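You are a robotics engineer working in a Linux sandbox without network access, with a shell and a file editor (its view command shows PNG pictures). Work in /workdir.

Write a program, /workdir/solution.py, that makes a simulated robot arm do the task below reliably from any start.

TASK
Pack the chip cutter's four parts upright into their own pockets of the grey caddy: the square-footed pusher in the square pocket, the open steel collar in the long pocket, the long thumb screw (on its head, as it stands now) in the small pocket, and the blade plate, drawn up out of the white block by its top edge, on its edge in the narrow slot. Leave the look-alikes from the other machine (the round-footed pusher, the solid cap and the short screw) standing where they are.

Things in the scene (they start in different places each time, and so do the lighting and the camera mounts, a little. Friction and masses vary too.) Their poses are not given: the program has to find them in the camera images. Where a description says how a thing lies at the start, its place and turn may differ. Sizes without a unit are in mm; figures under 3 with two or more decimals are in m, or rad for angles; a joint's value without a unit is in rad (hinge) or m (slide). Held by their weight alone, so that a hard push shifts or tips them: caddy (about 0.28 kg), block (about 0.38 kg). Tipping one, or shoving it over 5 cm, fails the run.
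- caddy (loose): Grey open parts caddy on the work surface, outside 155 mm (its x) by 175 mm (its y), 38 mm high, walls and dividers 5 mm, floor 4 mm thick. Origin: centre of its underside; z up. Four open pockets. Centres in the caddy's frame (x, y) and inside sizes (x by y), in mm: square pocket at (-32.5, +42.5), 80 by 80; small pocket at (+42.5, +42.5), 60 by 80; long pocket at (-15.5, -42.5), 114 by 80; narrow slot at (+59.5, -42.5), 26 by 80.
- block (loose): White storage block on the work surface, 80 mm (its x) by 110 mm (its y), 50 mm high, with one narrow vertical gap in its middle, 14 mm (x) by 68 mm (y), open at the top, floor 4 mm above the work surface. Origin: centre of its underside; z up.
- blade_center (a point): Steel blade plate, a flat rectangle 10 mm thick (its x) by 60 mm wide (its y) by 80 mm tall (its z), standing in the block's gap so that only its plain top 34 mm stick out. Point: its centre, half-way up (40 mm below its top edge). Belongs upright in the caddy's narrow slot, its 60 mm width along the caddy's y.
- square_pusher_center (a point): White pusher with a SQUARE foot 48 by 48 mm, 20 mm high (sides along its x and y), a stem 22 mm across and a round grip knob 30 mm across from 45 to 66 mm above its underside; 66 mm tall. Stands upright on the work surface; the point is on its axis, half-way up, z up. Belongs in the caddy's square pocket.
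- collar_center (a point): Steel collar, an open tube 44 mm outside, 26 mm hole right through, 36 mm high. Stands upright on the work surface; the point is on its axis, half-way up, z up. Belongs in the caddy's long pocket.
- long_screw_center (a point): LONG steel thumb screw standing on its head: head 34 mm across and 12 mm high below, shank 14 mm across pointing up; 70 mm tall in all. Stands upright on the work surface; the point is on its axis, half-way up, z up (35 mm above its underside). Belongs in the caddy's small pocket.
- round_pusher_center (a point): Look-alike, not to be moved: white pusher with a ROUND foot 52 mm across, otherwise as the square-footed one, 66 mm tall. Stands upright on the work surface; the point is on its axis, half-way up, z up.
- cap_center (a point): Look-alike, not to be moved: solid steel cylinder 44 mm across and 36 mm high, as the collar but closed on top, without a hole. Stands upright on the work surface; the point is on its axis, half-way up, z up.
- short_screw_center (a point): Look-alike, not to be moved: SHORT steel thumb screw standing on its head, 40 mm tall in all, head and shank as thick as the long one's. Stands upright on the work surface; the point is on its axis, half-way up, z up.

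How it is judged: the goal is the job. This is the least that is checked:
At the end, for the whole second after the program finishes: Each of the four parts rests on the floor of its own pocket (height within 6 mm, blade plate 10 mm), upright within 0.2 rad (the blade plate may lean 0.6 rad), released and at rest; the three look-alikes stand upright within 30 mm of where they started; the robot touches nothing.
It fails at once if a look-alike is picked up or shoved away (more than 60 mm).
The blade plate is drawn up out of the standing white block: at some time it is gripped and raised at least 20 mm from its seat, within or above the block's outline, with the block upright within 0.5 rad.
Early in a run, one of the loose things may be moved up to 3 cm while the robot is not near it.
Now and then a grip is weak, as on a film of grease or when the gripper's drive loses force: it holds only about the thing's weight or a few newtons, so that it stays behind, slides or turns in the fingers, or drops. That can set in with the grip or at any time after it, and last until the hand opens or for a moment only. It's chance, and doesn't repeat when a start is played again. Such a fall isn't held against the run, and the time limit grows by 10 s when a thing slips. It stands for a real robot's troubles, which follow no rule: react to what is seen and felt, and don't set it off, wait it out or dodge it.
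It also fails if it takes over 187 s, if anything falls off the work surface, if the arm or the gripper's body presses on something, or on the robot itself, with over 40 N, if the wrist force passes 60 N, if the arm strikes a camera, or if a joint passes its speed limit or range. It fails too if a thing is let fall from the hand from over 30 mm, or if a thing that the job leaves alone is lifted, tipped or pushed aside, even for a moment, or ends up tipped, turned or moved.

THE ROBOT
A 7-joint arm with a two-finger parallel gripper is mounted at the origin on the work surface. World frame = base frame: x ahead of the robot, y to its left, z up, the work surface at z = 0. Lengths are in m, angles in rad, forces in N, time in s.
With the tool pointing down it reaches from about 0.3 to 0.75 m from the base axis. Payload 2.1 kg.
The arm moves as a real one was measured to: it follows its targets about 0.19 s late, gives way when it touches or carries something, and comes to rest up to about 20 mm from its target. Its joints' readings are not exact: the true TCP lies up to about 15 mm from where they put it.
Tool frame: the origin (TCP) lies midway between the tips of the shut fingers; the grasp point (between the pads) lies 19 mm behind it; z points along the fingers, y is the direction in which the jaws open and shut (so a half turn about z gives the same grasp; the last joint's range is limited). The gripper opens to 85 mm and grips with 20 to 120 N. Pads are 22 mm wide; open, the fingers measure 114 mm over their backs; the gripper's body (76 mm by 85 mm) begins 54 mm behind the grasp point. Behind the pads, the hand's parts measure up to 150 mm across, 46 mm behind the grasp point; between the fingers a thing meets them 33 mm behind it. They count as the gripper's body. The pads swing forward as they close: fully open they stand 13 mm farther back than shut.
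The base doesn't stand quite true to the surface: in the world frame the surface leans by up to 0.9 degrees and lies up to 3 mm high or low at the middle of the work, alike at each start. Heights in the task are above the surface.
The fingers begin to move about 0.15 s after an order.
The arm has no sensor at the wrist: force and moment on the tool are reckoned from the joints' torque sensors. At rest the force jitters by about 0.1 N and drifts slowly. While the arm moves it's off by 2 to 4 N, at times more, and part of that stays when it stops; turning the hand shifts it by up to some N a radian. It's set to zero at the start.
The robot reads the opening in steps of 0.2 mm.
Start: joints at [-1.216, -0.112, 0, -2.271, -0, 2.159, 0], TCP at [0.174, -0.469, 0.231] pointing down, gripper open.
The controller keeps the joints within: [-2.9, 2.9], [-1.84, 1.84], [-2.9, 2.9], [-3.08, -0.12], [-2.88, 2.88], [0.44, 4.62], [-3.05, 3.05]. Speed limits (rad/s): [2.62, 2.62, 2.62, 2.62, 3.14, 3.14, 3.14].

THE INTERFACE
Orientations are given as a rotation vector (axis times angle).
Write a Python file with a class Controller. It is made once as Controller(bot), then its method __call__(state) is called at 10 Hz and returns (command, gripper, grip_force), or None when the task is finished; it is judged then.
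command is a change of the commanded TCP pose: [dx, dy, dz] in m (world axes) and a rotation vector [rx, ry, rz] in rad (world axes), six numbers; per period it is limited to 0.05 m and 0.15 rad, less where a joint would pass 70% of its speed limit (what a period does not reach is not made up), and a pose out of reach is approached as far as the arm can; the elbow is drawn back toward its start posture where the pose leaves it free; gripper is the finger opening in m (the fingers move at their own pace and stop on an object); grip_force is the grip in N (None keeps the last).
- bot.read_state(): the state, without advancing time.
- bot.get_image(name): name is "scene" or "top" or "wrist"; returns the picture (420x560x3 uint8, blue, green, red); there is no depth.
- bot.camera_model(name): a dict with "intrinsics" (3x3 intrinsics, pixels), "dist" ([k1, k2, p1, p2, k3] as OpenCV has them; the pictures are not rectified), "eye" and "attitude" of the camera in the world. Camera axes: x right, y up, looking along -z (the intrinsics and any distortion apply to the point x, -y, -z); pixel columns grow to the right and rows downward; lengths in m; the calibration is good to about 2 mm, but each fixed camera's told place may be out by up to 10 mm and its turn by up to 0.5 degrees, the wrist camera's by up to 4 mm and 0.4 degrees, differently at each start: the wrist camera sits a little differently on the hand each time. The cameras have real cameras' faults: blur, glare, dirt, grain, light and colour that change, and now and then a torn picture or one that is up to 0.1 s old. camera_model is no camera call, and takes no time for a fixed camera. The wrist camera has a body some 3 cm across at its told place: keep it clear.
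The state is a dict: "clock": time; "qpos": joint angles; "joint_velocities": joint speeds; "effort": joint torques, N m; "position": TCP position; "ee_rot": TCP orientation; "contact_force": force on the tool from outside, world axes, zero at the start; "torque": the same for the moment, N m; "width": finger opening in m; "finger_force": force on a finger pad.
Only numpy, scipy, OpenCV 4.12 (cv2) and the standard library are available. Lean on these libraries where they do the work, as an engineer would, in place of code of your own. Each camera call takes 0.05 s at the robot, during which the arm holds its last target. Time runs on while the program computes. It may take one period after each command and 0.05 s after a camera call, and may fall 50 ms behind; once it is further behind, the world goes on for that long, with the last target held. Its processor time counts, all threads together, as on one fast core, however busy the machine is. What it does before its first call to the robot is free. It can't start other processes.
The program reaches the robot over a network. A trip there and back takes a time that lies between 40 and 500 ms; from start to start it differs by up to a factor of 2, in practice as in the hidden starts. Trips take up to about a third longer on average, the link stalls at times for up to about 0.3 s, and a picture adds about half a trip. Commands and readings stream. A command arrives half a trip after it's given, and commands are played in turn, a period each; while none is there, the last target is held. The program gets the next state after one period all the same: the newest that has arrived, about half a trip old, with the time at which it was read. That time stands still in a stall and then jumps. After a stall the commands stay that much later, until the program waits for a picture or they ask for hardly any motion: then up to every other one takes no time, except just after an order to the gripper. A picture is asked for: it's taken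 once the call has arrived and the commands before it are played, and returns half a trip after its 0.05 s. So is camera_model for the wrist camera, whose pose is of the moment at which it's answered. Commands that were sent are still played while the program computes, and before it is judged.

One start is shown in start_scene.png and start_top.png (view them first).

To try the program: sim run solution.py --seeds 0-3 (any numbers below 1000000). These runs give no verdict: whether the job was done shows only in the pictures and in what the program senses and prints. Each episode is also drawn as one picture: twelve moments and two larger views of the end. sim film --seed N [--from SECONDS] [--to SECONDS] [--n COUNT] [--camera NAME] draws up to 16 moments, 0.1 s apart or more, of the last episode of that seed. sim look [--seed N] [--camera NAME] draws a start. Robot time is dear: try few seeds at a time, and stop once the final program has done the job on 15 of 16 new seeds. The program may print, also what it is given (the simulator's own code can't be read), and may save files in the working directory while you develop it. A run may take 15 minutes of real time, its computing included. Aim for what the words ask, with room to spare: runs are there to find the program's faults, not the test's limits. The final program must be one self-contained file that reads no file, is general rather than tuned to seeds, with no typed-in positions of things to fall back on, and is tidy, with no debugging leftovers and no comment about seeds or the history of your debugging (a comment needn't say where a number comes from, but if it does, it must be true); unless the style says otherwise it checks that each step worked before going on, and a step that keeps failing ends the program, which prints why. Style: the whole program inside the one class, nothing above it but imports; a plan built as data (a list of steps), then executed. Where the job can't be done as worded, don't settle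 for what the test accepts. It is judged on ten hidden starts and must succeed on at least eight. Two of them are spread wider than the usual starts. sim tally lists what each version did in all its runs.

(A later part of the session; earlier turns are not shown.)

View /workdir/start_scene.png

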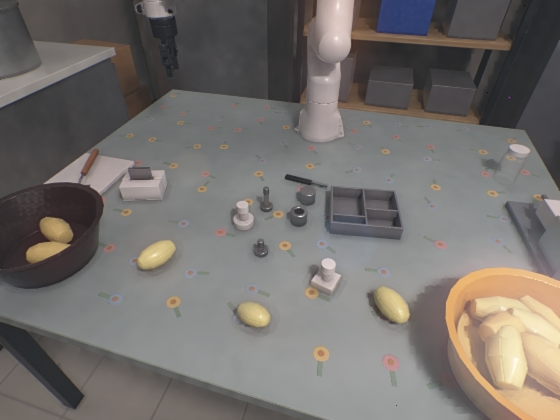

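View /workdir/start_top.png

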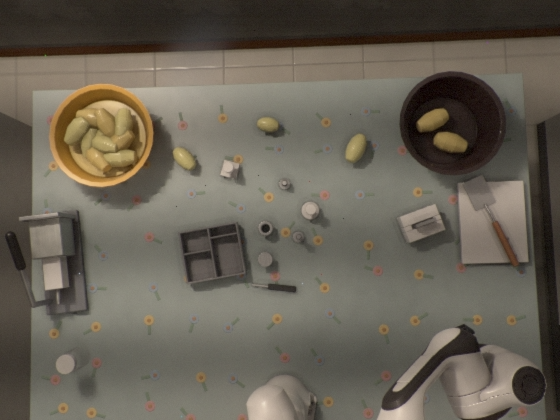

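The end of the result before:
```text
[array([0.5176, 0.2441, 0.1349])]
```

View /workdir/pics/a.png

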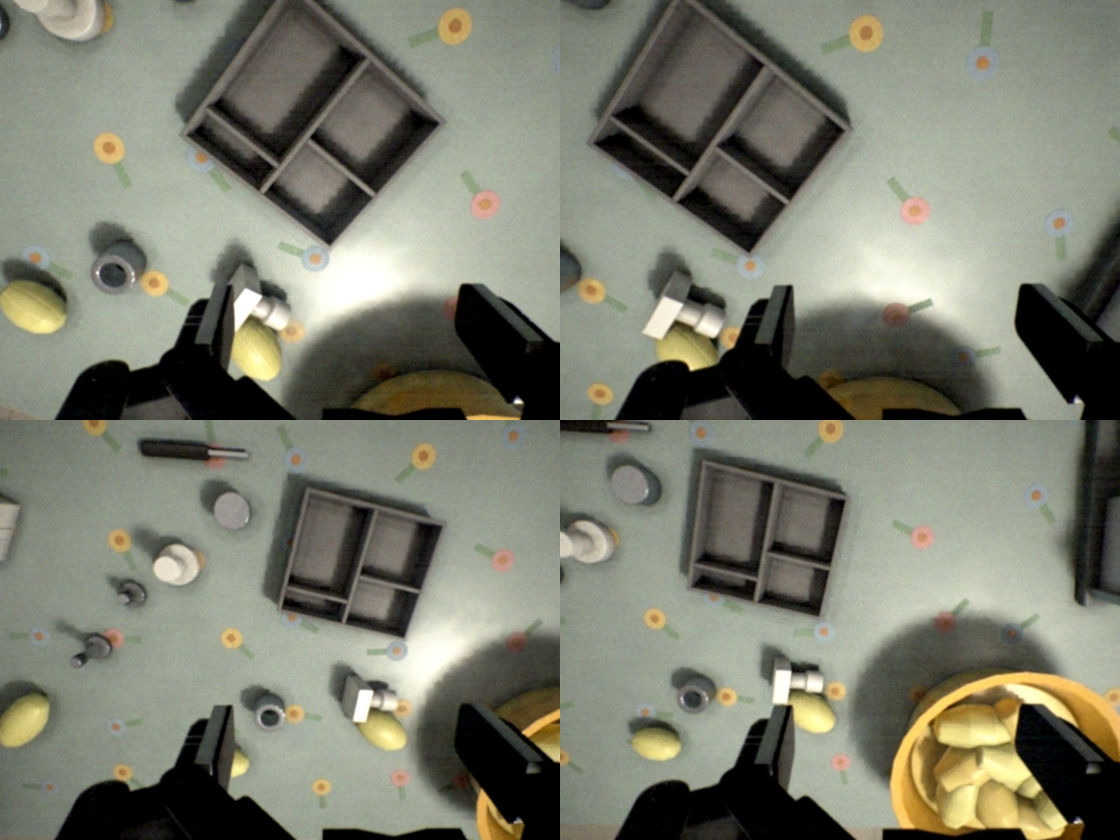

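```bash
cd /workdir && wc -l solution.py && sed -n 1,560p solution.py
```

```bash
cd /workdir && sed -n 560,1200p solution.py
```

```text
1121 solution.py
from itertools import combinations, product
from math import dist
from types import SimpleNamespace as Record

import cv2
import numpy as np
from scipy import fft, ndimage, optimize
from scipy.spatial.transform import Rotation


class Controller:
    """Packs the chip cutter's four parts into the caddy.

    Things are found by matching the edges of their known shapes in the pictures. Each is
    measured again with the wrist camera just before it is needed, so that the errors of the
    arm's readings cancel. The plan is a list of (step, part); each step is a generator of
    commands that checks its own result, and a failed step puts its remedy on the plan.
    """

    class StepFailed(Exception):
        """A step's check did not hold."""

    class PutBack(StepFailed):
        """The part was set down again where it stood."""

    # Shapes are made of upright prisms, in mm: (form, x, y, half x, half y, bottom, top, solid).
    SHAPES = {
        "caddy": [("box", 0, 0, 77.5, 87.5, 0, 38, True),
                  ("box", -32.5, 42.5, 40, 40, 4, 38, False),
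                  ("box", 42.5, 42.5, 30, 40, 4, 38, False),
                  ("box", -15.5, -42.5, 57, 40, 4, 38, False),
                  ("box", 59.5, -42.5, 13, 40, 4, 38, False)],
        "block": [("box", 0, 0, 40, 55, 0, 50, True),
                  ("box", 0, 0, 7, 34, 4, 50, False),
                  ("box", 0, 0, 5, 30, 4, 84, True)],
        "blade": [("box", 0, 0, 5, 30, 0, 80, True)],
        "blade top": [("box", 0, 0, 5, 30, 50, 84, True)],
        "square pusher": [("box", 0, 0, 24, 24, 0, 20, True),
                          ("round", 0, 0, 11, 11, 20, 45, True),
                          ("round", 0, 0, 15, 15, 45, 66, True)],
        "round pusher": [("round", 0, 0, 26, 26, 0, 20, True),
                         ("round", 0, 0, 11, 11, 20, 45, True),
                         ("round", 0, 0, 15, 15, 45, 66, True)],
        "collar": [("round", 0, 0, 22, 22, 0, 36, True),
                   ("round", 0, 0, 13, 13, 0, 36, False)],
        "cap": [("round", 0, 0, 22, 22, 0, 36, True)],
        "long screw": [("round", 0, 0, 17, 17, 0, 12, True),
                       ("round", 0, 0, 7, 7, 12, 70, True)],
        "short screw": [("round", 0, 0, 17, 17, 0, 12, True),
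                        ("round", 0, 0, 7, 7, 12, 40, True)],
    }
    BLADE_WINDOW = ("box", 0, 26, 25, 20)   # the cutting grid, in y and z; it shows which end is the bottom
    SYMMETRY = {"caddy": 2 * np.pi, "block": np.pi, "blade": np.pi, "square pusher": np.pi / 2}
    SMALL = ("square pusher", "round pusher", "collar", "cap", "long screw", "short screw")
    # pocket: index into the caddy's shape.  grip: height of the TCP above the part's underside.
    # width: its size between the pads.  lying: the tilt of its axis when it lies on the table.
    # hold: where along that axis it is then gripped.  twin: its look-alike.
    # lead: the least ratio of its own shape's match to its twin's (the collar has all the cap's edges).
    PARTS = {
        "long screw": Record(pocket=2, grip=0.037, width=0.014, lying=1.74, hold=0.054, twin="short screw", lead=0.93),
        "square pusher": Record(pocket=1, grip=0.037, width=0.03, lying=1.72, hold=0.056, twin="round pusher", lead=1),
        "collar": Record(pocket=3, grip=0.013, width=0.044, lying=np.pi / 2, hold=0.022, twin="cap", lead=0.83),
        "blade": Record(pocket=4, grip=0.055, width=0.010, lying=np.pi / 2, hold=0.06, twin=None),
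    }
    # Edges of the open pads that the wrist camera sees against the table: tool frame, mm.
    PAD_EDGES = [((-8, -42.5, -13), (8, -42.5, -13)), ((-8, 42.5, -13), (8, 42.5, -13)),
                 ((10.1, -42.5, -15), (10.1, -42.5, -43)), ((10.1, 42.5, -15), (10.1, 42.5, -35)),
                 ((-10.1, -43.5, -13), (-10.1, -48.5, -13)), ((-10.1, 43.5, -13), (-10.1, 48.5, -13)),
                 ((-10.1, -49.8, -15), (-10.1, -49.8, -38)), ((-10.1, 49.8, -15), (-10.1, 49.8, -38)),
                 ((10.1, -43.5, -49.2), (10.1, -47.5, -49.2))]
    # TCP places from which the wrist camera covers the work area, and the grid of the map made of it.
    SURVEY = [(0.53, -0.26, 0.37), (0.57, -0.07, 0.37), (0.52, 0.12, 0.37), (0.55, 0.31, 0.37)]
    MAP_CORNER, MAP_PITCH, MAP_SIZE = np.array([0.24, -0.576]), 0.003, (192, 384)
    # The arm: Denavit-Hartenberg links (length, offset, quarter turns of twist) and a model of its give.
    LINKS = [(0, 0.333, 0), (0, 0, -1), (0, 0.316, 1), (0.0825, 0, 1), (-0.0825, 0.384, -1), (0, 0, 1), (0.088, 0, 1)]
    TOOL_LENGTH = 0.2804
    RANGES = [(-2.9, 2.9), (-1.84, 1.84), (-2.9, 2.9), (-3.08, -0.12), (-2.88, 2.88), (0.44, 4.62), (-3.05, 3.05)]
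    JOINT_STIFFNESS, HAND_STIFFNESS = [40, 30, 50, 25, 35, 25, 10], [400, 400, 400, 15, 15, 15]
    JOINT_FRICTION = [0.25, 0.65, 0.2, 0.25, 0.35, 0.8, 0.35]
    SLACK = np.repeat([0.0006, 0.003], 3)   # pose error that is left uncorrected
    UP = np.array([0.0, 0.0, 1.0])
    OPEN = 0.085
    SPARE = 0.026       # how much wider than a part the fingers come down around it
    GRIP_FORCE = 60
    HOVER = 0.115       # TCP height at which the empty hand clears everything
    CARRY = 0.095       # height of a carried part's underside
    MATCH = 0.25        # edge agreement from which a thing counts as seen
    SURE = 0.34         # the same, with room to spare
    TRACE = 0.2         # the least that is followed up with a closer look
    TRIES = 5

    def __init__(self, bot):
        self.bot = bot
        self.things, self.last_seen = {}, {}
        self.plan = [("survey", None)]
        for part in self.PARTS:
            self.plan += [("pick", part), ("place", part), ("check", part)]
        self.plan.append(("inspect", None))
        self.commands = self.execute()

    def __call__(self, state):
        self.state = state
        return next(self.commands, None)

    # ---------------------------------------------------------------- the plan

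    def execute(self):
        self.start_up()
        failures = {}
        while self.plan:
            step, part = self.plan.pop(0)
            try:
                yield from getattr(self, step)(part)
            except self.StepFailed as reason:
                label = f"{step} {part}" if part else step
                failures[label] = failures.get(label, 0) + 1
                print(f"{self.state['clock']:.1f} s: '{label}' failed: {reason}")
                if failures[label] >= self.TRIES:
                    print(f"Giving up: '{label}' keeps failing.")
                    return
                self.replan(step, part, reason)
        print("All four parts are packed.")

    def replan(self, step, part, reason):
        if part is None or self.held or isinstance(reason, self.PutBack):
            self.plan.insert(0, (step, part))
        else:
            self.redo(part)

    def redo(self, part):
        self.strike(part)
        self.plan[:0] = [(step, part) for step in ("find", "pick", "place", "check")]

    def strike(self, part):
        self.plan = [step for step in self.plan if step[1] != part]

    def require(self, condition, reason):
        if not condition:
            raise self.StepFailed(reason)

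    def start_up(self):
        """Reads the camera models and starts the commanded pose at the hand's."""
        self.cameras = {}
        for name in ("top", "scene", "wrist"):
            model = self.bot.camera_model(name)
            lens = model["intrinsics"]
            self.cameras[name] = Record(
                lens=lens, eye=np.array(model["eye"]), rot=self.spin(model["attitude"]) @ np.diag([1, -1, -1]),
                maps=cv2.initUndistortRectifyMap(lens, model["dist"], None, lens, (560, 420), cv2.CV_32FC1))
        pos, rot = self.hand_pose()
        wrist = self.cameras["wrist"]
        self.mount = Record(lens=wrist.lens, rot=rot.T @ wrist.rot, eye=rot.T @ (wrist.eye - pos))
        self.goal_pos, self.goal_rot = self.sent_pos, self.sent_rot = pos, rot
        self.trim, self.calm, self.direction = np.zeros(6), 0, np.zeros(7)
        self.posture = np.array(self.state["qpos"])
        self.opening = self.OPEN
        self.held = None

    def survey(self, _):
        fixed = [self.make_view(self.shoot(name)) for name in ("top", "scene")]
        shots = yield from self.sweep(self.SURVEY, self.down(0))
        self.calibrate(shots)
        self.find_all([self.make_view(shot) for shot in shots], fixed)

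    def pick(self, name):
        part = self.PARTS[name]
        yield from self.approach(name)
        thing = self.things[name]
        rot = self.grasp_turn(thing)
        grasp = thing.pos + part.grip * self.UP
        self.opening = part.width + self.SPARE
        yield from self.move(np.r_[grasp[:2], self.goal_pos[2]], rot)
        yield from self.move(thing.pos + (self.height(name) + 0.01) * self.UP, speed=0.12)
        yield from self.settle(0.003)
        self.trim_height()
        yield from self.move(grasp, speed=0.06)
        yield from self.settle(0.002)
        yield from self.grasp(thing, part.width)
        yield from self.lift(thing.pos)

    def approach(self, name):
        """Hovers over a part until it is seen right below the hand and told from its twin."""
        for _ in range(5):
            thing = self.things[name]
            height = thing.pos[2] + self.HOVER + (0.015 if name == "blade" else 0)
            yield from self.move(np.r_[thing.pos[:2], height], self.grasp_turn(thing))
            view = yield from self.look()
            self.measure_part(name, view)
            if np.linalg.norm((self.things[name].pos - thing.pos)[:2]) < 0.018:
                return
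        raise self.StepFailed("it cannot be told where it stands")

    def place(self, name):
        rot = self.place_turn(name)
        over = self.pocket(name) - rot @ self.held.pos + (self.CARRY - 0.004) * self.UP
        yield from self.move(np.r_[self.goal_pos[:2], max(self.goal_pos[2], over[2] - 0.015)])
        yield from self.move(over, rot, bulge=self.detour(over))
        view = yield from self.look()
        self.measure_held(view)
        self.measure("caddy", view)
        rot = self.place_turn(name)
        seat = self.pocket(name) - rot @ self.held.pos
        if np.linalg.norm((seat - over)[:2]) > 0.015:
            yield from self.move(np.r_[seat[:2], over[2]], rot)
        yield from self.move(seat + 0.049 * self.UP, rot, speed=0.08)
        yield from self.settle(0.002 if name == "blade" else 0.004)
        self.trim_height()
        gap = yield from self.lower(seat[2])
        self.require(gap < 0.016, "it met something above the pocket's floor")
        yield from self.let_go(self.pocket(name))

    def check(self, name):
        view = yield from self.look()
        self.require(self.seen_packed(name, [view]), "it is not seen standing in its pocket")

    def inspect(self, _):
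        """A last look at the whole caddy; a part that is not in order goes back on the plan."""
        rot = self.down(self.yaw(self.goal_rot))
        yield from self.move(self.things["caddy"].pos + rot @ [0.03, -0.02, -0.19])
        view = yield from self.look()
        self.measure("caddy", view)
        for name in self.PARTS:
            if not self.seen_packed(name, [view]):
                self.redo(name)
                print(f"The {name} is no longer seen standing in its pocket.")

    def find(self, name):
        """Looks for a lost part, near where it was last known and then everywhere."""
        if name in self.things:
            self.last_seen.setdefault(name, self.things.pop(name).pos)
        spot = self.last_seen[name]
        if self.state["finger_force"] > 1:
            yield from self.open(self.state["width"] + 0.016)
        yield from self.move(np.r_[self.goal_pos[:2], max(self.goal_pos[2], self.level + 0.14)], speed=0.1)
        rot = self.down(np.arctan2(spot[1], spot[0]))
        places = [np.r_[spot[:2], self.level] + rot @ [0.02, y, -0.23] for y in (0.04, -0.09)]
        shots = yield from self.sweep(places, rot)
        thing = self.locate(name, shots, [spot])
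        if thing.score < self.TRACE:
            shots = yield from self.sweep(self.SURVEY, self.down(0))
            spots = [np.array([x, y, 0]) for x in (0.43, 0.65) for y in (-0.33, -0.11, 0.11, 0.33)]
            thing = self.best([thing, self.locate(name, shots, spots)])
        self.require(thing.score > self.TRACE, "it is nowhere to be seen")
        self.things[name] = thing
        if self.packed(thing):
            self.strike(name)
        elif self.tilt(thing) > 0.15:
            self.plan[:0] = [("take_up", name), ("stand_up", name)]

    def take_up(self, name):
        """Grips a fallen part with the hand tilted one way, so that tilting it the other way rights the part."""
        way = self.way = self.righting(self.things[name])
        grasp, rot, width = self.side_grasp(self.things[name], way)
        yield from self.move(grasp + 0.13 * self.UP, self.down(self.yaw(rot)))
        yield from self.move(grasp + 0.1 * self.UP - 0.02 * rot[:, 2], rot)
        view = yield from self.look()
        old = self.things[name]
        thing = self.search(name, [old.rot], old.pos, [view], 0.012)
        thing = self.refine(thing, [view], [0.01, 0.01, 0.003, 0, 0, 0.1])
        self.require(thing.score > self.MATCH, "it is not seen where it lay")
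        grasp, rot, width = self.side_grasp(thing, way)
        self.opening = min(width + self.SPARE, self.OPEN)
        yield from self.move(grasp + 0.1 * self.UP, rot)
        yield from self.move(grasp + 0.05 * self.UP, speed=0.1)
        yield from self.settle(0.003)
        self.trim_height()
        yield from self.lower(grasp[2], 0.024 if grasp[2] < self.level + 0.016 else 0.001)
        yield from self.tick([0, 0, self.setback(self.opening) - self.setback(width), 0, 0, 0])
        yield from self.settle(0.004)
        yield from self.grasp(thing, width)

    def stand_up(self, _):
        """Sets the part that was taken up on a free spot of the table, upright."""
        way = self.way
        yield from self.move(np.r_[self.goal_pos[:2], self.level + 0.14], speed=0.08)
        yield from self.move(way.spot + 0.15 * self.UP, self.down(way.yaw), speed=0.2)
        rot = self.level_turn(way.yaw)
        yield from self.move(way.spot - rot @ self.held.pos + 0.075 * self.UP, rot)
        view = yield from self.look()
        self.measure_held(view)
        rot = self.level_turn(way.yaw)
        seat = way.spot - rot @ self.held.pos
        yield from self.move(seat + 0.03 * self.UP, rot, speed=0.08)
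        yield from self.settle(0.003)
        self.trim_height()
        yield from self.lower(seat[2])
        yield from self.let_go(way.spot)
        yield from self.move(way.spot + 0.15 * self.UP, self.down(way.yaw))

    # ---------------------------------------------------------------- geometry of the job

    @staticmethod
    def spin(vector):
        return cv2.Rodrigues(np.array(vector, float))[0]

    def turn(self, angle):
        return self.spin(angle * self.UP)

    def down(self, yaw):
        return self.turn(yaw) @ np.diag([1.0, -1.0, -1.0])

    @staticmethod
    def yaw(rot):
        return np.arctan2(rot[1, 0], rot[0, 0])

    def upright(self, rot):
        return self.turn(self.yaw(rot))

    @staticmethod
    def tilt(thing):
        return np.arccos(np.clip(thing.rot[2, 2], -1, 1))

    def height(self, name):
        return max(prism[6] for prism in self.SHAPES[name]) / 1000

    @property
    def level(self):
        """The table's height in the arm's readings."""
        return np.mean(list(self.levels.values()))

    def pocket(self, name):
        caddy = self.things["caddy"]
        prism = self.SHAPES["caddy"][self.PARTS[name].pocket]
        return caddy.pos + caddy.rot @ np.array([prism[1], prism[2], prism[5]]) / 1000

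    def covers(self, thing, pos, margin):
        half = np.array(self.SHAPES[thing.name][0][3:5]) / 1000
        return np.all(np.abs((pos - thing.pos) @ thing.rot)[:2] < half + margin)

    def packed(self, thing):
        caddy = self.things["caddy"]
        prism = self.SHAPES["caddy"][self.PARTS[thing.name].pocket]
        x, y, z = abs((thing.pos - self.pocket(thing.name)) @ caddy.rot) * 1000
        lean = 0.5 if thing.name == "blade" else 0.15
        return x < prism[3] + 3 and y < prism[4] and z < 14 and self.tilt(thing) < lean

    def surface(self, thing):
        """Points along a thing's rims."""
        rings = [self.ring(p, z, 5)[:, :3] for p in self.SHAPES[thing.name] for z in p[5:7]]
        return np.vstack(rings) / 1000 @ thing.rot.T + thing.pos

    def obstacles(self, ignored):
        return np.vstack([self.clutter] + [self.surface(t) for t in self.things.values() if t.name not in ignored])

    def detour(self, target):
        """A sideways bulge of the way to the target that keeps a carried part from passing over other things."""
        start, way = self.goal_pos, (target - self.goal_pos) * [1, 1, 0]
        side = np.cross(self.UP, way) / max(np.linalg.norm(way), 0.2)
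        others = np.array([t.pos for t in self.things.values() if t.name in self.SMALL])
        share = np.linspace(0.1, 0.9, 25)[:, None]

        def merit(bulge):
            path = start + share * way + 4 * share * (1 - share) * bulge
            room = np.linalg.norm((path[:, None] - others)[..., :2], axis=2).min(1)
            reach = np.hypot(path[:, 0], path[:, 1])
            return (np.minimum(room, 0.07).mean() - 0.04 * np.linalg.norm(bulge)
                    - np.maximum(reach - 0.72, 0).max() - np.maximum(0.38 - reach, 0).max())
        return max((side * b for b in np.linspace(-0.14, 0.14, 15)), key=merit)

    def setback(self, opening):
        """How far the finger tips stand behind the TCP."""
        return 0.013 * (opening / self.OPEN) ** 3

    def clearance(self, cloud, pos, rot, opening):
        """Room between the hand and both the points and the table, as it moves along its axis to the pose."""
        x, y, z = ((cloud - pos) @ rot).T
        half = opening / 2
        # Fingers, links, body, camera, wrist: (centre x, half x, half y, distance behind the TCP).
        boxes = [(0, 0.012, half + 0.015, 0), (0, 0.02, min(0.075, half + 0.036), 0.036), (0, 0.038, 0.075, 0.068),
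                 (-0.074, 0.02, 0.045, 0.122), (0, 0.065, 0.065, 0.16)]
        rooms = [np.maximum(np.hypot(np.maximum(abs(x - cx) - hx, 0), np.maximum(abs(y) - hy, 0)), 2 * (z + back)).min()
                 for cx, hx, hy, back in boxes]
        heights = [pos[2] + rot[2] @ [cx, 0, -back] - abs(rot[2, 0]) * hx - self.level for cx, hx, _, back in boxes[1:]]
        return min(rooms + heights)

    def side_grasp(self, thing, way):
        """TCP, attitude and width for gripping a fallen part with the hand leaning toward the part's top."""
        part, axis = self.PARTS[thing.name], thing.rot[:, 2]
        yaw, width = np.arctan2(axis[1], axis[0]), part.width
        if thing.name == "blade":
            flat = abs(thing.rot[2, 0]) > abs(thing.rot[2, 1])
            width = 0.06 if flat else width
        rot = self.turn(yaw) @ self.spin([0, way.lean, 0]) @ self.down(way.flip)
        pos = thing.pos + part.hold * axis + 0.013 * rot[:, 2]
        lowest = self.level + 0.002 + 0.011 * np.sin(way.lean)
        return pos - rot[:, 2] * max(0, lowest - pos[2]) / np.cos(way.lean), rot, width

    def righting(self, thing):
        """The roomiest way within the arm's range to grip a fallen part and to set it upright somewhere."""
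        cloud, tilt = self.obstacles([thing.name]), self.tilt(thing)
        spots = [np.array([x, y, self.level]) for x in np.linspace(0.46, 0.64, 5) for y in np.linspace(-0.28, 0.28, 13)]
        spots.sort(key=lambda p: 0.02 * dist(p, thing.pos) - min(np.hypot(*(cloud - p).T[:2]).min(), 0.08))
        ways = []
        for lean, flip in product(np.arange(max(0, tilt - 1.35), min(tilt, 0.86), 0.14), (0, np.pi)):
            pos, rot, width = self.side_grasp(thing, Record(lean=lean, flip=flip))
            room = self.clearance(cloud, pos, rot, width + self.SPARE)
            for spot, twist in product(spots[:8], (-1.9, -1.4, -0.9, 0.9, 1.4, 1.9)):
                yaw = np.arctan2(spot[1], spot[0]) + twist
                end_rot = self.down(yaw) @ self.spin(self.between_axes(thing.rot[:, 2] @ rot, -self.UP))
                end = spot - end_rot @ ((thing.pos - pos) @ rot)
                end_room = self.clearance(cloud, end, end_rot, width + 0.017)
                merit = min(room, 0.015) + min(end_room, 0.02) - 0.01 * abs(lean - 0.42 * tilt)
                route = [(pos + 0.13 * self.UP, self.down(self.yaw(rot))), (pos, rot),
                         (spot + 0.15 * self.UP, self.down(yaw)), (end, end_rot)]
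                if room > 0 and end_room > 0.008:
                    ways.append(Record(lean=lean, flip=flip, spot=spot, yaw=yaw, merit=merit, route=route))
        stuck = set()
        for way in sorted(ways, key=lambda w: -w.merit):
            if (way.lean, way.flip) not in stuck:
                legs = self.reachable(way.route)
                if legs == len(way.route):
                    return way
                if legs < 2:
                    stuck.add((way.lean, way.flip))
        raise self.StepFailed("it lies where the hand cannot get at it")

    def level_turn(self, yaw):
        """The hand's attitude at this yaw that holds its part upright."""
        axis = self.held.rot[:, 2] * [1, 0, 1]
        return self.down(yaw) @ self.spin(self.between_axes(axis, -self.UP))

    def best_turn(self, yaws, pos, opening, ignored):
        """Of the given yaws, one that leaves the hand room and keeps the wrist near its middle."""
        cloud = self.obstacles(ignored)
        bearing = np.arctan2(pos[1], pos[0])

        def merit(yaw):
            twist = abs((yaw - bearing + np.pi) % (2 * np.pi) - np.pi)
            room = min(self.clearance(cloud, pos, self.down(yaw), opening), 0.025)
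            return room - 0.003 * twist - 0.002 * self.angle(self.down(yaw), self.goal_rot) - (twist > 2.4)
        return self.down(max(yaws, key=merit))

    def grasp_turn(self, thing):
        part = self.PARTS[thing.name]
        if thing.name == "blade":
            yaws = self.yaw(thing.rot) + np.array([-0.5, 0.5]) * np.pi
        else:
            yaws = np.arange(-np.pi, np.pi, np.pi / 24)
        return self.best_turn(yaws, thing.pos + part.grip * self.UP, part.width + self.SPARE, [thing.name])

    def place_turn(self, name):
        """The hand's attitude that holds the part upright and square with its pocket."""
        base = self.yaw(self.things["caddy"].rot)
        if name == "square pusher":
            yaws = base - self.yaw(self.level_turn(0) @ self.held.rot) + np.arange(4) * np.pi / 2
        elif name == "long screw":
            yaws = base + np.array([0, np.pi])
        else:
            yaws = base + np.array([-0.5, 0.5]) * np.pi
        seat = self.pocket(name) + self.held.pos[2] * self.UP
        return self.level_turn(self.yaw(self.best_turn(yaws, seat, self.held.width + 0.017, [name])))

    @staticmethod
    def between_axes(axis, target):
        normal = np.cross(axis, target)
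        return normal * np.arctan2(np.linalg.norm(normal), axis @ target) / (np.linalg.norm(normal) + 1e-12)

    # ---------------------------------------------------------------- motion

    def hand_pose(self):
        return np.array(self.state["position"]), self.spin(self.state["ee_rot"])

    @staticmethod
    def between(target, rot):
        """The rotation vector that takes rot to target."""
        return Rotation.from_matrix(target @ rot.T).as_rotvec()

    def angle(self, target, rot):
        return np.linalg.norm(self.between(target, rot))

    def pose_error(self):
        pos, rot = self.hand_pose()
        return np.r_[self.goal_pos - pos, self.between(self.goal_rot, rot)]

    def kinematics(self, joints):
        """The TCP's position, attitude and Jacobian."""
        rot, pos, origins, axes = np.eye(3), np.zeros(3), [], []
        for (length, offset, twist), angle in zip(self.LINKS, joints):
            pos = pos + length * rot[:, 0]
            rot = rot @ self.spin([twist * np.pi / 2, 0, 0]) @ self.turn(angle)
            pos = pos + offset * rot[:, 2]
            origins.append(pos)
            axes.append(rot[:, 2])
        pos = pos + self.TOOL_LENGTH * rot[:, 2]
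        return pos, rot, np.c_[np.cross(axes, pos - origins), axes].T

    def reachable(self, route):
        """How many legs of a route the arm can follow while its joints stay well within their ranges."""
        joints, start = np.array(self.state["qpos"]), (self.goal_pos, self.goal_rot)
        for legs, end in enumerate(route):
            for goal_pos, goal_rot in self.path(*start, *end, np.r_[0.1:1:10j, 1]):
                pos, rot, jacobian = self.kinematics(joints)
                inverse = np.linalg.pinv(jacobian)
                joints += inverse @ np.r_[goal_pos - pos, self.between(goal_rot, rot)]
                joints += 0.3 * (np.eye(7) - inverse @ jacobian) @ (self.posture - joints)
                if np.any(np.abs(joints - np.mean(self.RANGES, 1)) > np.ptp(self.RANGES, axis=1) / 2 - 0.15):
                    return legs
            if dist(pos, goal_pos) > 0.005 or joints[3] > -0.8:
                return legs
            start = end
        return len(route)

    def friction_lead(self, motion):
        """How far the command must lead the goal to overcome the joints' friction."""
        jacobian = self.kinematics(self.state["qpos"])[2]
        self.direction = np.clip(self.direction + np.linalg.pinv(jacobian) @ motion / 0.002, -1, 1)
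        stiffness = jacobian.T @ np.diag(self.HAND_STIFFNESS) @ jacobian + np.diag(self.JOINT_STIFFNESS)
        return jacobian @ np.linalg.solve(stiffness, self.direction * self.JOINT_FRICTION)

    def tick(self, motion=(0, 0, 0, 0, 0, 0), steer=(1, 1, 0, 1, 1, 1)):
        """One period. While the goal keeps its line and attitude, the arm's offset from them is trimmed away."""
        motion = np.array(motion, float)
        self.goal_pos, self.goal_rot = self.goal_pos + motion[:3], self.spin(motion[3:]) @ self.goal_rot
        self.calm = 0 if np.abs(np.delete(motion, 2)).max() > 1e-4 else self.calm + 1
        error = self.pose_error()
        error -= np.clip(error, -self.SLACK, self.SLACK)
        limit = 40 * self.SLACK
        change = np.clip(self.trim + 0.12 * error * steer * (self.calm > 7), -limit, limit) - self.trim
        self.trim += change
        offset = self.trim + self.friction_lead(motion + 0.5 * change)
        pos, rot = self.goal_pos + offset[:3], self.spin(offset[3:]) @ self.goal_rot
        command = np.r_[pos - self.sent_pos, self.between(rot, self.sent_rot)]
        self.sent_pos, self.sent_rot = pos, rot
        yield command, self.opening, self.GRIP_FORCE
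        if self.held and self.state["width"] < self.held.width - 0.006:
            self.last_seen[self.held.name], self.held = self.hand_pose()[0], None
            raise self.StepFailed("it slipped out of the fingers")

    def swing(self, start_pos, start_rot, pos, rot):
        """The turn about the vertical between two poses, the way round that the wrist's range allows."""
        bearing = [np.arctan2(p[1], p[0]) for p in (start_pos, pos)]
        twist = [(self.yaw(r) - b + np.pi) % (2 * np.pi) - np.pi for r, b in zip((start_rot, rot), bearing)]
        return bearing[1] + twist[1] - bearing[0] - twist[0]

    def path(self, start_pos, start_rot, pos, rot, shares, bulge=0.0):
        swing = self.swing(start_pos, start_rot, pos, rot)
        tilt = self.between(self.turn(-swing) @ rot, start_rot)
        return [(start_pos + s * (pos - start_pos) + 4 * s * (1 - s) * bulge,
                 self.turn(s * swing) @ self.spin(s * tilt) @ start_rot) for s in shares]

    def move(self, pos, rot=None, speed=0.25, bulge=0.0, until=lambda: False):
        ends = (self.goal_pos, self.goal_rot, pos, self.goal_rot if rot is None else rot)
        distance = dist(pos, self.goal_pos) + 2 * np.linalg.norm(bulge)
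        tilt = dist(ends[1][2], ends[3][2])
        duration = max(distance / speed, np.sqrt(6 * distance), abs(self.swing(*ends)) / 0.8, tilt / 0.5)
        times = np.linspace(0, 1, int(10 * duration) + 2)[1:]
        for way_pos, way_rot in self.path(*ends, times ** 2 * (3 - 2 * times), bulge):
            yield from self.tick(np.r_[way_pos - self.goal_pos, self.between(way_rot, self.goal_rot)])
            if until():
                return

    def wait(self, periods):
        for _ in range(periods):
            yield from self.tick(steer=0)

    def hand_speed(self):
        twist = self.kinematics(self.state["qpos"])[2] @ self.state["joint_velocities"]
        return np.linalg.norm(twist[:3]) + 0.15 * np.linalg.norm(twist[3:])

    def rest(self):
```

```text
    def rest(self):
        yield from self.wait(5)
        for _ in range(15):
            if self.hand_speed() < 0.012 and np.linalg.norm(self.pose_error()[:3]) < 0.025:
                return
            yield from self.wait(1)

    def settle(self, tolerance):
        """Waits until the hand stands on the vertical through the goal."""
        for period in range(30):
            error = self.pose_error()
            if (period > 4 and self.hand_speed() < 0.015 and abs(error[2]) < 0.015
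                    and np.linalg.norm(error[:2]) < tolerance and np.linalg.norm(error[3:]) < 12 * tolerance):
                return
            yield from self.tick()
        self.require(np.linalg.norm(error[:2]) < 0.007, "the hand does not reach its place")

    def trim_height(self):
        """Done only as a descent goes on, because correcting upward would reverse the joints' friction."""
        self.trim[2] += np.clip(self.pose_error()[2], -0.012, 0.012)

    def lower(self, level, depth=0.024):
        """Goes down to about the level until the hand is held up; returns the height above the level."""
        forces = []
        while self.goal_pos[2] > level - depth:
            yield from self.tick([0, 0, -0.004 if self.goal_pos[2] > level + 0.004 else -0.002, 0, 0, 0])
            forces.append(self.state["contact_force"][2])
            if forces[-1] - np.median(forces[:14]) > 3.5:
                yield from self.tick([0, 0, -0.6 * self.pose_error()[2], 0, 0, 0])
                break
        return self.state["position"][2] - level

    def grasp(self, thing, width):
        while self.opening > width - 0.004:
            self.opening -= 0.007
            yield from self.wait(1)
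        self.opening = 0.0
        for period in range(14):
            yield from self.wait(1)
            if period > 2 and self.state["finger_force"] > 0.8 * self.GRIP_FORCE:
                break
        self.require(abs(self.state["width"] - width) < 0.005, "the fingers did not close on it")
        pos, rot = self.hand_pose()
        self.held = Record(name=thing.name, width=width, pos=(thing.pos - pos) @ rot * [1, 0, 1],
                           rot=self.goal_rot.T @ thing.rot)
        del self.things[thing.name]
        self.last_seen.pop(thing.name, None)

    def lift(self, source):
        """Raises the held part to carrying height, but puts it back if the grip gives way."""
        def weak():
            return self.state["finger_force"] < 0.4 * self.GRIP_FORCE
        start = self.goal_pos
        if not weak():
            rise = self.level + self.CARRY - source[2]
            yield from self.move(start + rise * self.UP, speed=0.08, until=weak)
        if weak():
            yield from self.lower(start[2], 0.004)
            yield from self.wait(2)
            yield from self.let_go(source)
            raise self.PutBack("the grip was weak")

    def open(self, opening):
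        self.opening = min(opening, self.OPEN)
        for _ in range(20):
            yield from self.wait(1)
            if self.state["width"] > self.opening - 0.003:
                break

    def let_go(self, place):
        """Releases the part that now stands at the place, and withdraws upward."""
        held, self.held = self.held, None
        self.things[held.name] = Record(name=held.name, rot=self.upright(self.goal_rot @ held.rot), pos=place)
        yield from self.open(held.width + 0.017)
        if abs(self.goal_rot[2, 2]) < 0.9:
            yield from self.move(self.goal_pos - 0.035 * self.goal_rot[:, 2], speed=0.06)
        yield from self.move(np.r_[self.goal_pos[:2], place[2] + self.HOVER + 0.01], speed=0.11)

    # ---------------------------------------------------------------- pictures

    def shoot(self, camera="wrist"):
        """A picture as an edge field (strength and doubled angle), with maps of warm colour and of glare."""
        image = cv2.remap(self.bot.get_image(camera), *self.cameras[camera].maps, cv2.INTER_LINEAR)
        self.state = self.bot.read_state()
        logs = np.log(cv2.GaussianBlur(np.float32(image), (0, 0), 0.8) + np.float32(0.25 * np.median(image) + 4))
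        mix = np.float32([[0.25, 0.45, 0.3], [0, -1.6, 1.6], [0.7, -0.35, -0.35]])
        grey, red, blue = cv2.split(cv2.transform(logs, mix))
        field = 0
        for channel in (grey, cv2.GaussianBlur(red, (0, 0), 1), cv2.GaussianBlur(blue, (0, 0), 1)):
            field = field + ((cv2.Scharr(channel, -1, 1, 0) + 1j * cv2.Scharr(channel, -1, 0, 1)) / 32) ** 2
        size = np.sqrt(np.abs(field)) + 1e-6
        floor = cv2.GaussianBlur(size, (0, 0), 3) + 3 * np.median(size[::4, ::4]) + 0.006
        warmth = logs[..., 2] - logs[..., 0]
        pos, rot = self.hand_pose()
        return Record(camera=camera, pos=pos, rot=rot, width=self.state["width"],
                      field=np.complex64(field / (size * np.hypot(size, floor))),
                      warm=np.float32(warmth - np.median(warmth[60:280, 100:460]) > 0.19),
                      glare=cv2.erode(np.float32(image[..., 1] > 245), np.ones((7, 7))))

    def look(self):
        if not self.held:
            self.opening = self.OPEN
        yield from self.rest()
        return self.make_view(self.shoot())

    def sweep(self, places, rot):
        self.opening = self.OPEN
        shots = []
        for pos in places:
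            yield from self.move(np.array(pos), rot, speed=0.3)
            yield from self.rest()
            shots.append(self.shoot())
        return shots

    def hand_mask(self, width):
        mask = np.ones((420, 560), np.float32)
        half, tip = 500 * width, -1000 * self.setback(width)
        finger = [(x, y, z) for x in (-12, 13) for y in (half - 1, half + 14) for z in (tip, tip - 45)]
        links = [(x, y, z) for x in (-19, 19)
                 for y, z in ((half, tip - 38), (half + 27, tip - 42), (62, -88), (5, -88))]
        for corners in (finger, links):
            for side in (1, -1):
                pixels = self.project(self.mount, np.array(corners) * [1, side, 1] / 1000)
                cv2.fillConvexPoly(mask, cv2.convexHull(np.int32(pixels)), 0)
        mask[400:] = mask[:3] = mask[:, :3] = mask[:, -3:] = 0
        return mask

    def make_view(self, shot, masked=True):
        """A shot with its camera's pose. Layers: the edge field's two parts, what is visible, warm colour."""
        view = self.cameras[shot.camera]
        view, free = Record(lens=view.lens, rot=view.rot, eye=view.eye, shot=shot), np.ones_like(shot.warm)
        if shot.camera == "wrist":
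            view.rot, view.eye = shot.rot @ self.mount.rot, shot.pos + shot.rot @ self.mount.eye
            if masked:
                free = self.hand_mask(shot.width)
        field = shot.field * free * (1 - cv2.dilate(shot.warm, np.ones((3, 3))))
        view.sharp = cv2.merge([field.real, field.imag, free * (1 - 0.8 * shot.glare), shot.warm * free])
        blur = 2 if shot.camera == "wrist" else 1
        view.soft = cv2.GaussianBlur(view.sharp, (0, 0), blur) * np.float32([1.6, 1.6, 1, 1])
        return view

    @staticmethod
    def project(view, points):
        rays = (points - view.eye) @ (view.rot @ view.lens.T)
        return rays[..., :2] / rays[..., 2:]

    def calibrate(self, shots):
        """Corrects the camera's place on the hand from where the open pads appear."""
        blank = np.zeros_like(shots[0].warm)
        mean = Record(camera="wrist", field=np.mean([s.field for s in shots], 0), warm=blank, glare=blank,
                      pos=np.zeros(3), rot=np.eye(3))
        views = [self.make_view(mean, masked=False)]
        pads = self.best(self.search("pads", [np.eye(3)], z * self.UP, views, 0.009, 0.0008, "sharp")
                         for z in np.linspace(-0.008, 0.008, 17))
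        pads = self.refine(pads, views, [0.02, 0.02, 0.02, 0, 0, 0], ["sharp"])
        self.require(pads.score > self.MATCH, "the fingers are not seen")
        self.mount.eye = self.mount.eye - pads.pos

    # ---------------------------------------------------------------- shape matching

    @staticmethod
    def best(fits):
        return max(fits, key=lambda fit: fit.score)

    @staticmethod
    def inside(shape, points):
        """Which of the points (mm, in the shape's frame) lie in its material."""
        filled = np.zeros(points.shape[:-1], bool)
        for form, cx, cy, hx, hy, z0, z1, solid in shape:
            x, y, z = abs(points[..., 0] - cx), abs(points[..., 1] - cy), points[..., 2]
            skin = 0.4 if solid else -0.4
            within = np.hypot(x, y) < hx - skin if form == "round" else (x < hx - skin) & (y < hy - skin)
            within &= (z > z0 + skin) & (z < z1 - skin)
            filled = filled | within if solid else filled & ~within
        return filled

    @staticmethod
    def ring(prism, z, step):
        """Points and tangents around a prism at one height."""
        form, cx, cy, hx, hy = prism[:5]
        if form == "round":
            turn = np.linspace(0, 2 * np.pi, max(12, int(2 * np.pi * hx / step)), endpoint=False)
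            x, y = np.cos(turn), np.sin(turn)
            tx, ty = -y, x
        else:
            u, v = ((np.arange(n) + 0.5) * 2 / n - 1 for n in (int(2 * hx / step) + 1, int(2 * hy / step) + 1))
            x, y = np.r_[u, u, v * 0 - 1, v * 0 + 1], np.r_[u * 0 - 1, u * 0 + 1, v, v]
            tx = np.r_[np.ones(2 * len(u)), np.zeros(2 * len(v))]
            ty = 1 - tx
        return np.c_[cx + hx * x, cy + hy * y, x * 0 + z, tx, ty, x * 0]

    def outline(self, name, rot, pos, view):
        """Points and tangents of the edges that face the view, in the thing's frame."""
        if name == "pads":
            starts, ends = np.array(self.PAD_EDGES).transpose(1, 0, 2) / 1000
            return np.vstack(np.linspace(starts, ends, 10)), np.tile(np.sign(ends - starts), (10, 1))
        shape = self.SHAPES[name]
        eye = 1000 * (view.eye - pos) @ rot
        step = {"caddy": 8, "block": 5}.get(name, 3)
        edges = []
        for prism in shape:
            form, cx, cy, hx, hy, z0, z1, solid = prism
            edges += [self.ring(prism, z1, step), self.ring(prism, z0, 2 * step)]
            posts = []
            if form == "box":
                posts = [(cx + a * hx, cy + b * hy) for a in (-1, 1) for b in (-1, 1)]
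            elif solid:
                spread = np.arccos(min(1, hx / np.hypot(*eye[:2])))
                posts = [(hx * np.cos(a), hx * np.sin(a)) for a in np.arctan2(eye[1], eye[0]) + [-spread, spread]]
            count = int((z1 - z0) / step)
            edges += [[[x, y, z0 + (z1 - z0) * (k + 0.5) / count, 0, 0, 1]] for x, y in posts for k in range(count)]
        if name == "blade" and abs(eye[0]) > 0.5 * np.linalg.norm(eye):
            y, z, _, ty, tz, _ = self.ring(self.BLADE_WINDOW, 0, 2).T
            edges.append(np.c_[y * 0 + 5 * np.sign(eye[0]), y, z, y * 0, ty, tz])
        edges = np.vstack(edges)
        rays = eye - edges[:, :3]
        rays /= np.linalg.norm(rays, axis=1, keepdims=True)
        along = np.r_[1, 2, 3.5, 5:90:4][:, None, None]
        sight = edges[:, :3] + along * rays
        hidden = self.inside(shape, sight).any(0)
        caddy = self.things.get("caddy")
        if caddy and name in self.PARTS and self.covers(caddy, pos, 0.02):
            sight = (sight[1:14] @ rot.T + 1000 * (pos - caddy.pos)) @ caddy.rot
            hidden |= (self.inside(self.SHAPES["caddy"], sight) & (sight[..., 2] > 15)).any(0)
        edges = edges[~hidden] if (~hidden).sum() > 10 else edges
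        return edges[:, :3] / 1000, edges[:, 3:]

    def template(self, name, rot, pos, view, most=1000):
        """At most so many outline points, each with its edge's doubled normal and its weight in the view."""
        points, tangents = self.outline(name, rot, pos, view)
        kept = np.linspace(0, len(points) - 1, min(most, len(points))).astype(int)
        points, tangents = points[kept], tangents[kept]
        world = points @ rot.T + pos
        step = self.project(view, world + 1e-4 * tangents @ rot.T) - self.project(view, world)
        angle = 2 * np.arctan2(step[:, 0], -step[:, 1])
        length = np.hypot(*step.T)
        weight = np.float32(np.minimum(1, length / np.percentile(length, 70)))
        normal = np.float32([np.cos(angle), np.sin(angle)] * weight).T
        return Record(view=view, points=points, weight=weight, normal=normal)

    def agreement(self, templates, rot, places, layer="sharp"):
        """How well the pictures' edges run along the templates, for each of several places."""
        total = seen = count = 0
        for t in templates:
            matrix = t.view.rot @ t.view.lens.T
            rays = np.float32((places - t.view.eye) @ matrix)[:, None] + np.float32(t.points @ rot.T @ matrix)
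            values = cv2.remap(getattr(t.view, layer), rays[..., :2] / rays[..., 2:], None, cv2.INTER_LINEAR)
            total = total + values[..., 0] @ t.normal[:, 0] + values[..., 1] @ t.normal[:, 1]
            seen = seen + values[..., 2] @ t.weight
            count += t.weight.sum()
        return total / np.maximum(seen, 0.6 * count)

    def search(self, name, rots, pos, views, reach, pitch=0.002, layer="soft"):
        """The best of the given turns on a level grid of places about pos."""
        steps = np.arange(-reach, reach + 1e-6, pitch)
        places = pos + np.stack(np.meshgrid(steps, steps, 0.0), -1).reshape(-1, 3)
        fits = []
        for rot in rots:
            templates = [self.template(name, rot, pos, v, max(48, 150000 // len(places))) for v in views]
            scores = self.agreement(templates, rot, places, layer)
            fits.append(Record(name=name, rot=rot, pos=places[scores.argmax()], score=scores.max()))
        return self.best(fits)

    def refine(self, thing, views, freedom, layers=("soft", "sharp")):
        """The best pose near the given one; freedom is the expected error along and about x, y, z."""
        freedom = np.array(freedom, float)
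        loose = freedom > 0
        unit = np.diag([0.001, 0.001, 0.001, 0.012, 0.012, 0.012])
        if len(views) == 1:
            unit[:3, 2] = 0.003 * self.ray(thing, views[0]) * loose[:3]

        def pose(x):
            change = unit[:, loose] @ x
            return self.spin(change[3:]) @ thing.rot, thing.pos + change[:3]

        def cost(x):
            rot, pos = pose(x)
            surprise = np.sum(((unit[:, loose] @ x)[loose] / freedom[loose]) ** 2)
            return 0.2 * surprise - 50 * self.agreement(templates, rot, pos[None], layer)[0]

        def slope(x):
            return np.array([cost(x + d) - cost(x - d) for d in 0.4 * np.eye(len(x))]) / 0.8

        x = np.zeros(loose.sum())
        for layer in layers:
            templates = [self.template(thing.name, *pose(x), v) for v in views]
            x = optimize.minimize(cost, x, jac=slope, method="L-BFGS-B",
                                  options=dict(maxiter=15, maxls=5, ftol=2e-4)).x
        rot, pos = pose(x)
        return Record(name=thing.name, rot=rot, pos=pos, score=self.agreement(templates, rot, pos[None])[0])
< truncated lines 291-322 >
...iew, z):
        """The view carried onto the map at height z: edge field, validity and warm colour."""
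        cells = np.c_[np.eye(3)[:, [1, 0]] * self.MAP_PITCH, np.r_[self.MAP_CORNER, z] - view.eye]
        flat = cv2.warpPerspective(view.soft, view.lens @ view.rot.T @ cells, self.MAP_SIZE[::-1],
                                   flags=cv2.INTER_LINEAR | cv2.WARP_INVERSE_MAP)
        field = (flat[..., 0] - 1j * flat[..., 1]) * np.complex64(np.exp(2j * self.yaw(view.rot)))
        return field, flat[..., 2], flat[..., 3]

    def merged(self, views, z):
        field, valid, warm = map(sum, zip(*(self.plan_view(v, z) for v in views)))
        return field / (valid + 0.7), warm / (valid + 0.01)

    def candidates(self, name, views, table, count):
        """Poses, anywhere on the map, at which the thing's upward edges fit best."""
        shape = self.SHAPES[name]
        spectra = {top: fft.fft2(self.merged(views, table + top / 1000)[0]) for top in {p[6] for p in shape}}
        rots = self.all_turns(name, 0.07 if name == "caddy" else 0.13)
        scores = []
        for rot in rots:
            spectrum_sum = 0
            for top, spectrum in spectra.items():
                edges = np.vstack([self.ring(p, top, 3) for p in shape if p[6] == top])
                cells = np.rint(edges[:, :3] @ rot.T / 1000 / self.MAP_PITCH).astype(int)
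                along = edges[:, 3:] @ rot.T
                kernel = np.zeros(self.MAP_SIZE, np.complex64)
                np.add.at(kernel, (cells[:, 0], cells[:, 1]), -(along[:, 0] + 1j * along[:, 1]) ** 2)
                spectrum_sum = spectrum_sum + spectrum * fft.fft2(kernel).conj()
            scores.append(fft.ifft2(spectrum_sum).real)
        best, which = np.max(scores, 0), np.argmax(scores, 0)
        if "screw" in name:
            best[ndimage.maximum_filter(self.merged(views, table)[1], 5) > 0.3] = 0
        peaks = np.argwhere((best == ndimage.maximum_filter(best, 11)) & (best > 0))
        peaks = peaks[np.argsort(-best[tuple(peaks.T)])[:count]]
        return [Record(rot=rots[which[tuple(p)]], pos=np.r_[self.MAP_CORNER + p * self.MAP_PITCH, table]) for p in peaks]

    def register(self, view, views, table):
        """Shifts a fixed camera so that it sees the table's coloured pattern where the wrist views do."""
        theirs, mine = (warm - cv2.GaussianBlur(warm, (0, 0), 4)
                        for warm in (self.merged(views, table)[1], self.merged([view], table)[1]))
        overlap = cv2.matchTemplate(np.pad(theirs, 16), mine, cv2.TM_CCORR)
        shift = np.array(np.unravel_index(overlap.argmax(), overlap.shape)) - 16
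        view.eye = view.eye + np.r_[shift * self.MAP_PITCH, 0]

    def sighting(self, name, rots, pos, views):
        """A thing near pos, matched in each view on its own, as it may have been nudged between them."""
        sights, weights = [], []
        for view in self.seeing(views, pos):
            rough = self.search(name, rots, pos, [view], 0.024, 0.003)
            nudges = (-0.07, 0, 0.07) if name in self.SMALL else (-0.03, 0, 0.03)
            turns = [self.turn(a) @ rough.rot for a in nudges] if name in self.SYMMETRY else rots
            sight = self.search(name, turns, rough.pos, [view], 0.003, 0.001, "sharp")
            sight.score -= 0.5 * self.warmth(sight, view)
            sight.view = view
            sights.append(sight)
            weights.append(1 if view.shot.camera == "wrist" else 0.7)
        scores = np.array([s.score for s in sights])
        if not sights:
            return Record(name=name, rot=rots[0], pos=pos, score=0)
        thing = sights[np.argmax(scores * weights + 0.03 * np.arange(len(sights)))]
        thing.score = scores @ weights / (sum(weights) + 0.2)
        return thing

    def find_all(self, wrist, fixed):
        """Finds the caddy, the block and the six small parts, and notes bulky clutter as obstacles."""
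        table = max(np.linspace(-0.021, 0.021, 15),
                    key=lambda z: np.linalg.norm(sum(self.plan_view(v, z)[0] for v in wrist)))
        for view in fixed:
            self.register(view, wrist, table)
        views, overhead = fixed + wrist, fixed[:1] + wrist
        self.things, things = {}, {}

        def free(name, count):
            found = self.candidates(name, overhead, table, 30)
            return [c for c in found if not any(self.covers(t, c.pos, 0.01) for t in things.values())][:count]

        for name in ("caddy", "block"):
            things[name] = self.best(self.sighting(name, [c.rot], c.pos, views) for c in free(name, 4))
        spots = []
        for guess in (g for rank in zip(*(free(name, 5) for name in self.SMALL)) for g in rank):
            if all(np.linalg.norm(guess.pos - spot) > 0.025 for spot in spots):
                spots.append(guess.pos)
        options = [sorted((self.sighting(name, self.all_turns(name, 0.2), spot, views) for spot in spots),
                          key=lambda fit: -fit.score)[:5] for name in self.SMALL]
        apart = (choice for choice in product(*options)
                 if all(dist(a.pos, b.pos) > 0.04 for a, b in combinations(choice, 2)))
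        things.update(zip(self.SMALL, max(apart, key=lambda choice: sum(t.score for t in choice), default=[])))
        for name in ("caddy", "block") + self.SMALL:
            self.require(name in things and things[name].score > self.TRACE, f"the {name} is not found")
        self.things = things
        close = [self.rematch(Record(name=t.name, rot=t.rot, pos=t.pos + 0.006 * self.UP), t.view)
                 for t in (things["caddy"], things["block"]) if t.view.shot.camera == "wrist"]
        self.levels = {t.name: t.pos[2] for t in close if t.score > self.SURE} or {"pattern": table}
        for thing in things.values():
            thing.pos[2] = self.level
        things["blade"] = Record(name="blade", rot=things["block"].rot, pos=things["block"].pos + 0.004 * self.UP)
        bulky = ndimage.binary_opening(self.merged(wrist, table + 0.025)[1] > 0.4, np.ones((10, 10)))
        cells = np.argwhere(bulky & ~ndimage.binary_erosion(bulky))
        self.clutter = np.c_[self.MAP_CORNER + cells * self.MAP_PITCH, np.full(len(cells), self.level + 0.05)]

    def rematch(self, old, view):
        """A thing's pose in one view, allowing for its having been nudged."""
        name, rot = old.name, self.upright(old.rot)
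        turns = np.linspace(-0.32, 0.32, 9) if name in self.SYMMETRY else [0]
        nudges = (-0.04, 0, 0.04) if name in self.SYMMETRY else [0]
        # A small round part's size in the picture says too little about its distance.
        rises, rise = ((-0.012, -0.004, 0.004, 0.012), 0.005) if name in self.SYMMETRY else ([0], 0.0015)
        rough = self.search(name, [self.turn(a) @ rot for a in turns], old.pos, [view], 0.042, 0.003)
        starts = [(rot, old.pos)] + [(rough.rot, rough.pos + z * self.ray(rough, view)) for z in rises]
        return self.best(self.fit(name, [self.turn(a) @ rot for a in nudges], pos, [view], 0.008, rise)
                         for rot, pos in starts)

    def measure(self, name, view):
        thing = self.rematch(self.things[name], view)
        self.require(thing.score > self.MATCH, f"the {name} is not seen where it was")
        self.things[name] = thing
        if name in ("caddy", "block"):
            self.levels[name] = thing.pos[2]
        return thing

    def measure_part(self, name, view):
        """Measures the part below the hand; if it proves to be the twin, the two change places."""
        thing = self.things[name]
        if name == "blade" and self.covers(self.things["block"], thing.pos, 0):
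            block = self.measure("block", view)
            top = self.fit("blade top", [block.rot], block.pos, [view], 0.004, 0.001)
            shift = np.clip((top.pos - block.pos) @ block.rot, -0.004, 0.004) * [0.5, 1, 0] * (top.score > self.SURE)
            self.things[name] = Record(name=name, rot=block.rot, pos=block.pos + block.rot @ shift + 0.004 * self.UP)
            return
        on_table = not self.covers(self.things["caddy"], thing.pos, 0)
        if on_table:
            thing.pos = np.r_[thing.pos[:2], self.level]
        thing = self.measure(name, view)
        twin = self.PARTS[name].twin
        if twin:
            rival = self.fit(twin, self.all_turns(twin, 0.2), thing.pos, [view], 0.008, 0.0015)
            if thing.score < self.PARTS[name].lead * rival.score:
                other = self.things[twin]
                self.things[twin], self.things[name] = rival, Record(name=name, rot=other.rot, pos=other.pos)
                return
        self.require(thing.score > self.SURE, "it is not seen standing where it was")
        self.refresh([view], name)

    def refresh(self, views, ignored):
        """Follows the other things in view, where they are clearly seen."""
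        for name, old in self.things.items():
            if name == ignored or name == "blade" or not self.seeing(views, old.pos):
                continue
            new = self.fit(name, [old.rot], old.pos, views, 0.01, 0.004)
            if new.score < self.SURE:
                new = self.fit(name, [old.rot], old.pos, views, 0.034, 0.004)
            others = [t for t in self.things.values() if t is not old and t.name in self.SMALL]
            if new.score > self.SURE + 0.06 and all(np.linalg.norm(t.pos - new.pos) > 0.03 for t in others):
                self.things[name] = new

    def measure_held(self, view):
        """Sees whether the part has slid or turned between the pads."""
        held = self.held
        local = Record(**{**vars(view), **vars(self.mount)})
        expected = self.refine(held, [local], [0.004, 0, 0.005, 0, 0, 0])
        pivot = np.array([0, 0, -0.012])
        shifts = np.mgrid[-9:10:2, 0:1, -6:29:2].reshape(3, -1).T / 1000
        slid = []
        for angle in np.linspace(-0.6, 0.6, 13):
            turn = self.spin([0, angle, 0])
            rot, places = turn @ held.rot, pivot + turn @ (held.pos - pivot) + shifts
            scores = self.agreement([self.template(held.name, rot, places.mean(0), local)], rot, places, "soft")
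            slid.append(Record(name=held.name, rot=rot, pos=places[scores.argmax()], score=scores.max()))
        slid = self.refine(self.best(slid), [local], [0.004, 0, 0.005, 0, 0.1, 0])
        seen = slid if slid.score > expected.score + 0.1 else expected
        if seen.score > self.MATCH and (seen is slid or dist(seen.pos, held.pos) < 0.012):
            held.pos, held.rot = seen.pos, seen.rot

    def in_pocket(self, name, views):
        """The best match for the part standing somewhere in its pocket."""
        seat, caddy = self.pocket(name), self.things["caddy"]
        if name == "blade":
            return self.best(self.fit(name, [caddy.rot @ self.spin([0, lean, 0])], seat - 0.02 * lean * caddy.rot[:, 0],
                                      views, 0.01 - 0.015 * abs(lean), 0.002) for lean in np.linspace(-0.42, 0.42, 11))
        reach = 0.036 if name == "collar" else 0.024
        return self.fit(name, self.all_turns(name, 0.12), seat, views, reach, 0.003)

    def seen_packed(self, name, views):
        thing = self.in_pocket(name, views)
        if thing.score > self.SURE and self.packed(thing):
            self.things[name] = thing
            return True
        return False

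    def without_known(self, shot):
        """A view in which the edges of the things that are accounted for are blanked, and soft shadows too."""
        view = self.make_view(shot)
        keep = np.ones((420, 560), np.float32)
        for thing in self.things.values():
            if thing.name == "caddy":
                points, tangents = self.outline("caddy", thing.rot, thing.pos, view)
                ends = np.stack([points - 0.008 * tangents, points + 0.008 * tangents], 1) @ thing.rot.T + thing.pos
                cv2.polylines(keep, np.int32(self.project(view, ends)), False, 0, 3)
            else:
                pixels = self.project(view, self.surface(thing))
                cv2.fillConvexPoly(keep, cv2.convexHull(np.int32(pixels)), 0)
        crisp = 1.3 * (shot.field - 0.8 * ndimage.gaussian_filter(shot.field, 3))
        return self.make_view(Record(**{**vars(shot), "field": crisp * cv2.erode(keep, np.ones((3, 3)))}))

    def resting_poses(self, name, spot):
        """Families of poses in which a dropped part may have come to rest about the spot."""
        lying = self.PARTS[name].lying
        kinds = [(0, 0, 0), (lying, 0, 0)] + [(lying, np.pi / 2, 0)] * (name == "blade")
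        if self.covers(self.things["caddy"], spot, 0.07):
            kinds += [(tilt, 0, 0.008) for tilt in (0.35, 0.7, 1.05)] + [(tilt, 0, 0.03) for tilt in (1.2, 1.6, 2.0)]
        for tilt, roll, lift in kinds:
            attitude = self.spin([0, tilt, 0]) @ self.turn(roll)
            lowest = self.surface(Record(name=name, rot=attitude, pos=0))[:, 2].min()
            turns = [self.turn(a) for a in np.arange(36) * np.pi / 18] if tilt else self.all_turns(name, 0.2)
            yield Record(rots=[turn @ attitude for turn in turns], z=self.level + lift - lowest, propped=lift > 0)

    def locate(self, name, shots, spots):
        """The part's most likely pose near any of the spots."""
        whole = [self.make_view(shot) for shot in shots]
        self.refresh(whole, name)
        fits = [fit for fit in [self.in_pocket(name, whole)] if self.seeing(whole, fit.pos) and self.packed(fit)]
        block = self.things["block"]
        if name == "blade" and self.seeing(whole, block.pos):
            top = self.fit("blade top", [block.rot], block.pos, whole, 0.006, 0.002)
            fits.append(Record(name=name, rot=block.rot, pos=block.pos + 0.004 * self.UP, score=top.score))
        if any(fit.score > self.SURE + 0.1 for fit in fits):
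            return self.best(fits)
        for fit in fits:
            fit.score -= 0.08   # the views used below give lower scores
        views = [self.without_known(shot) for shot in shots]
        for spot in spots:
            near = self.seeing(views, spot)[:2] or views[:2]
            for family in self.resting_poses(name, spot):
                middles = [np.r_[spot[:2] - rot[:2, 2] * self.height(name) / 2, family.z] for rot in family.rots]
                rough = [self.search(name, [rot], pos, near, 0.08 if family.propped else 0.16, 0.004)
                         for rot, pos in zip(family.rots, middles)]
                lean = 0.25 if family.propped else 0.08 * (self.tilt(rough[0]) > 1.6)
                for fit in sorted(rough, key=lambda f: -f.score)[:3]:
                    fit = self.refine(fit, near, [0.02, 0.02, 0.012 if family.propped else 0.004, lean, lean, 0.3])
                    fit.score -= 0.03 * family.propped + 0.5 * np.mean([self.warmth(fit, v) for v in near])
                    fits.append(fit)
        return self.best(fits)
```

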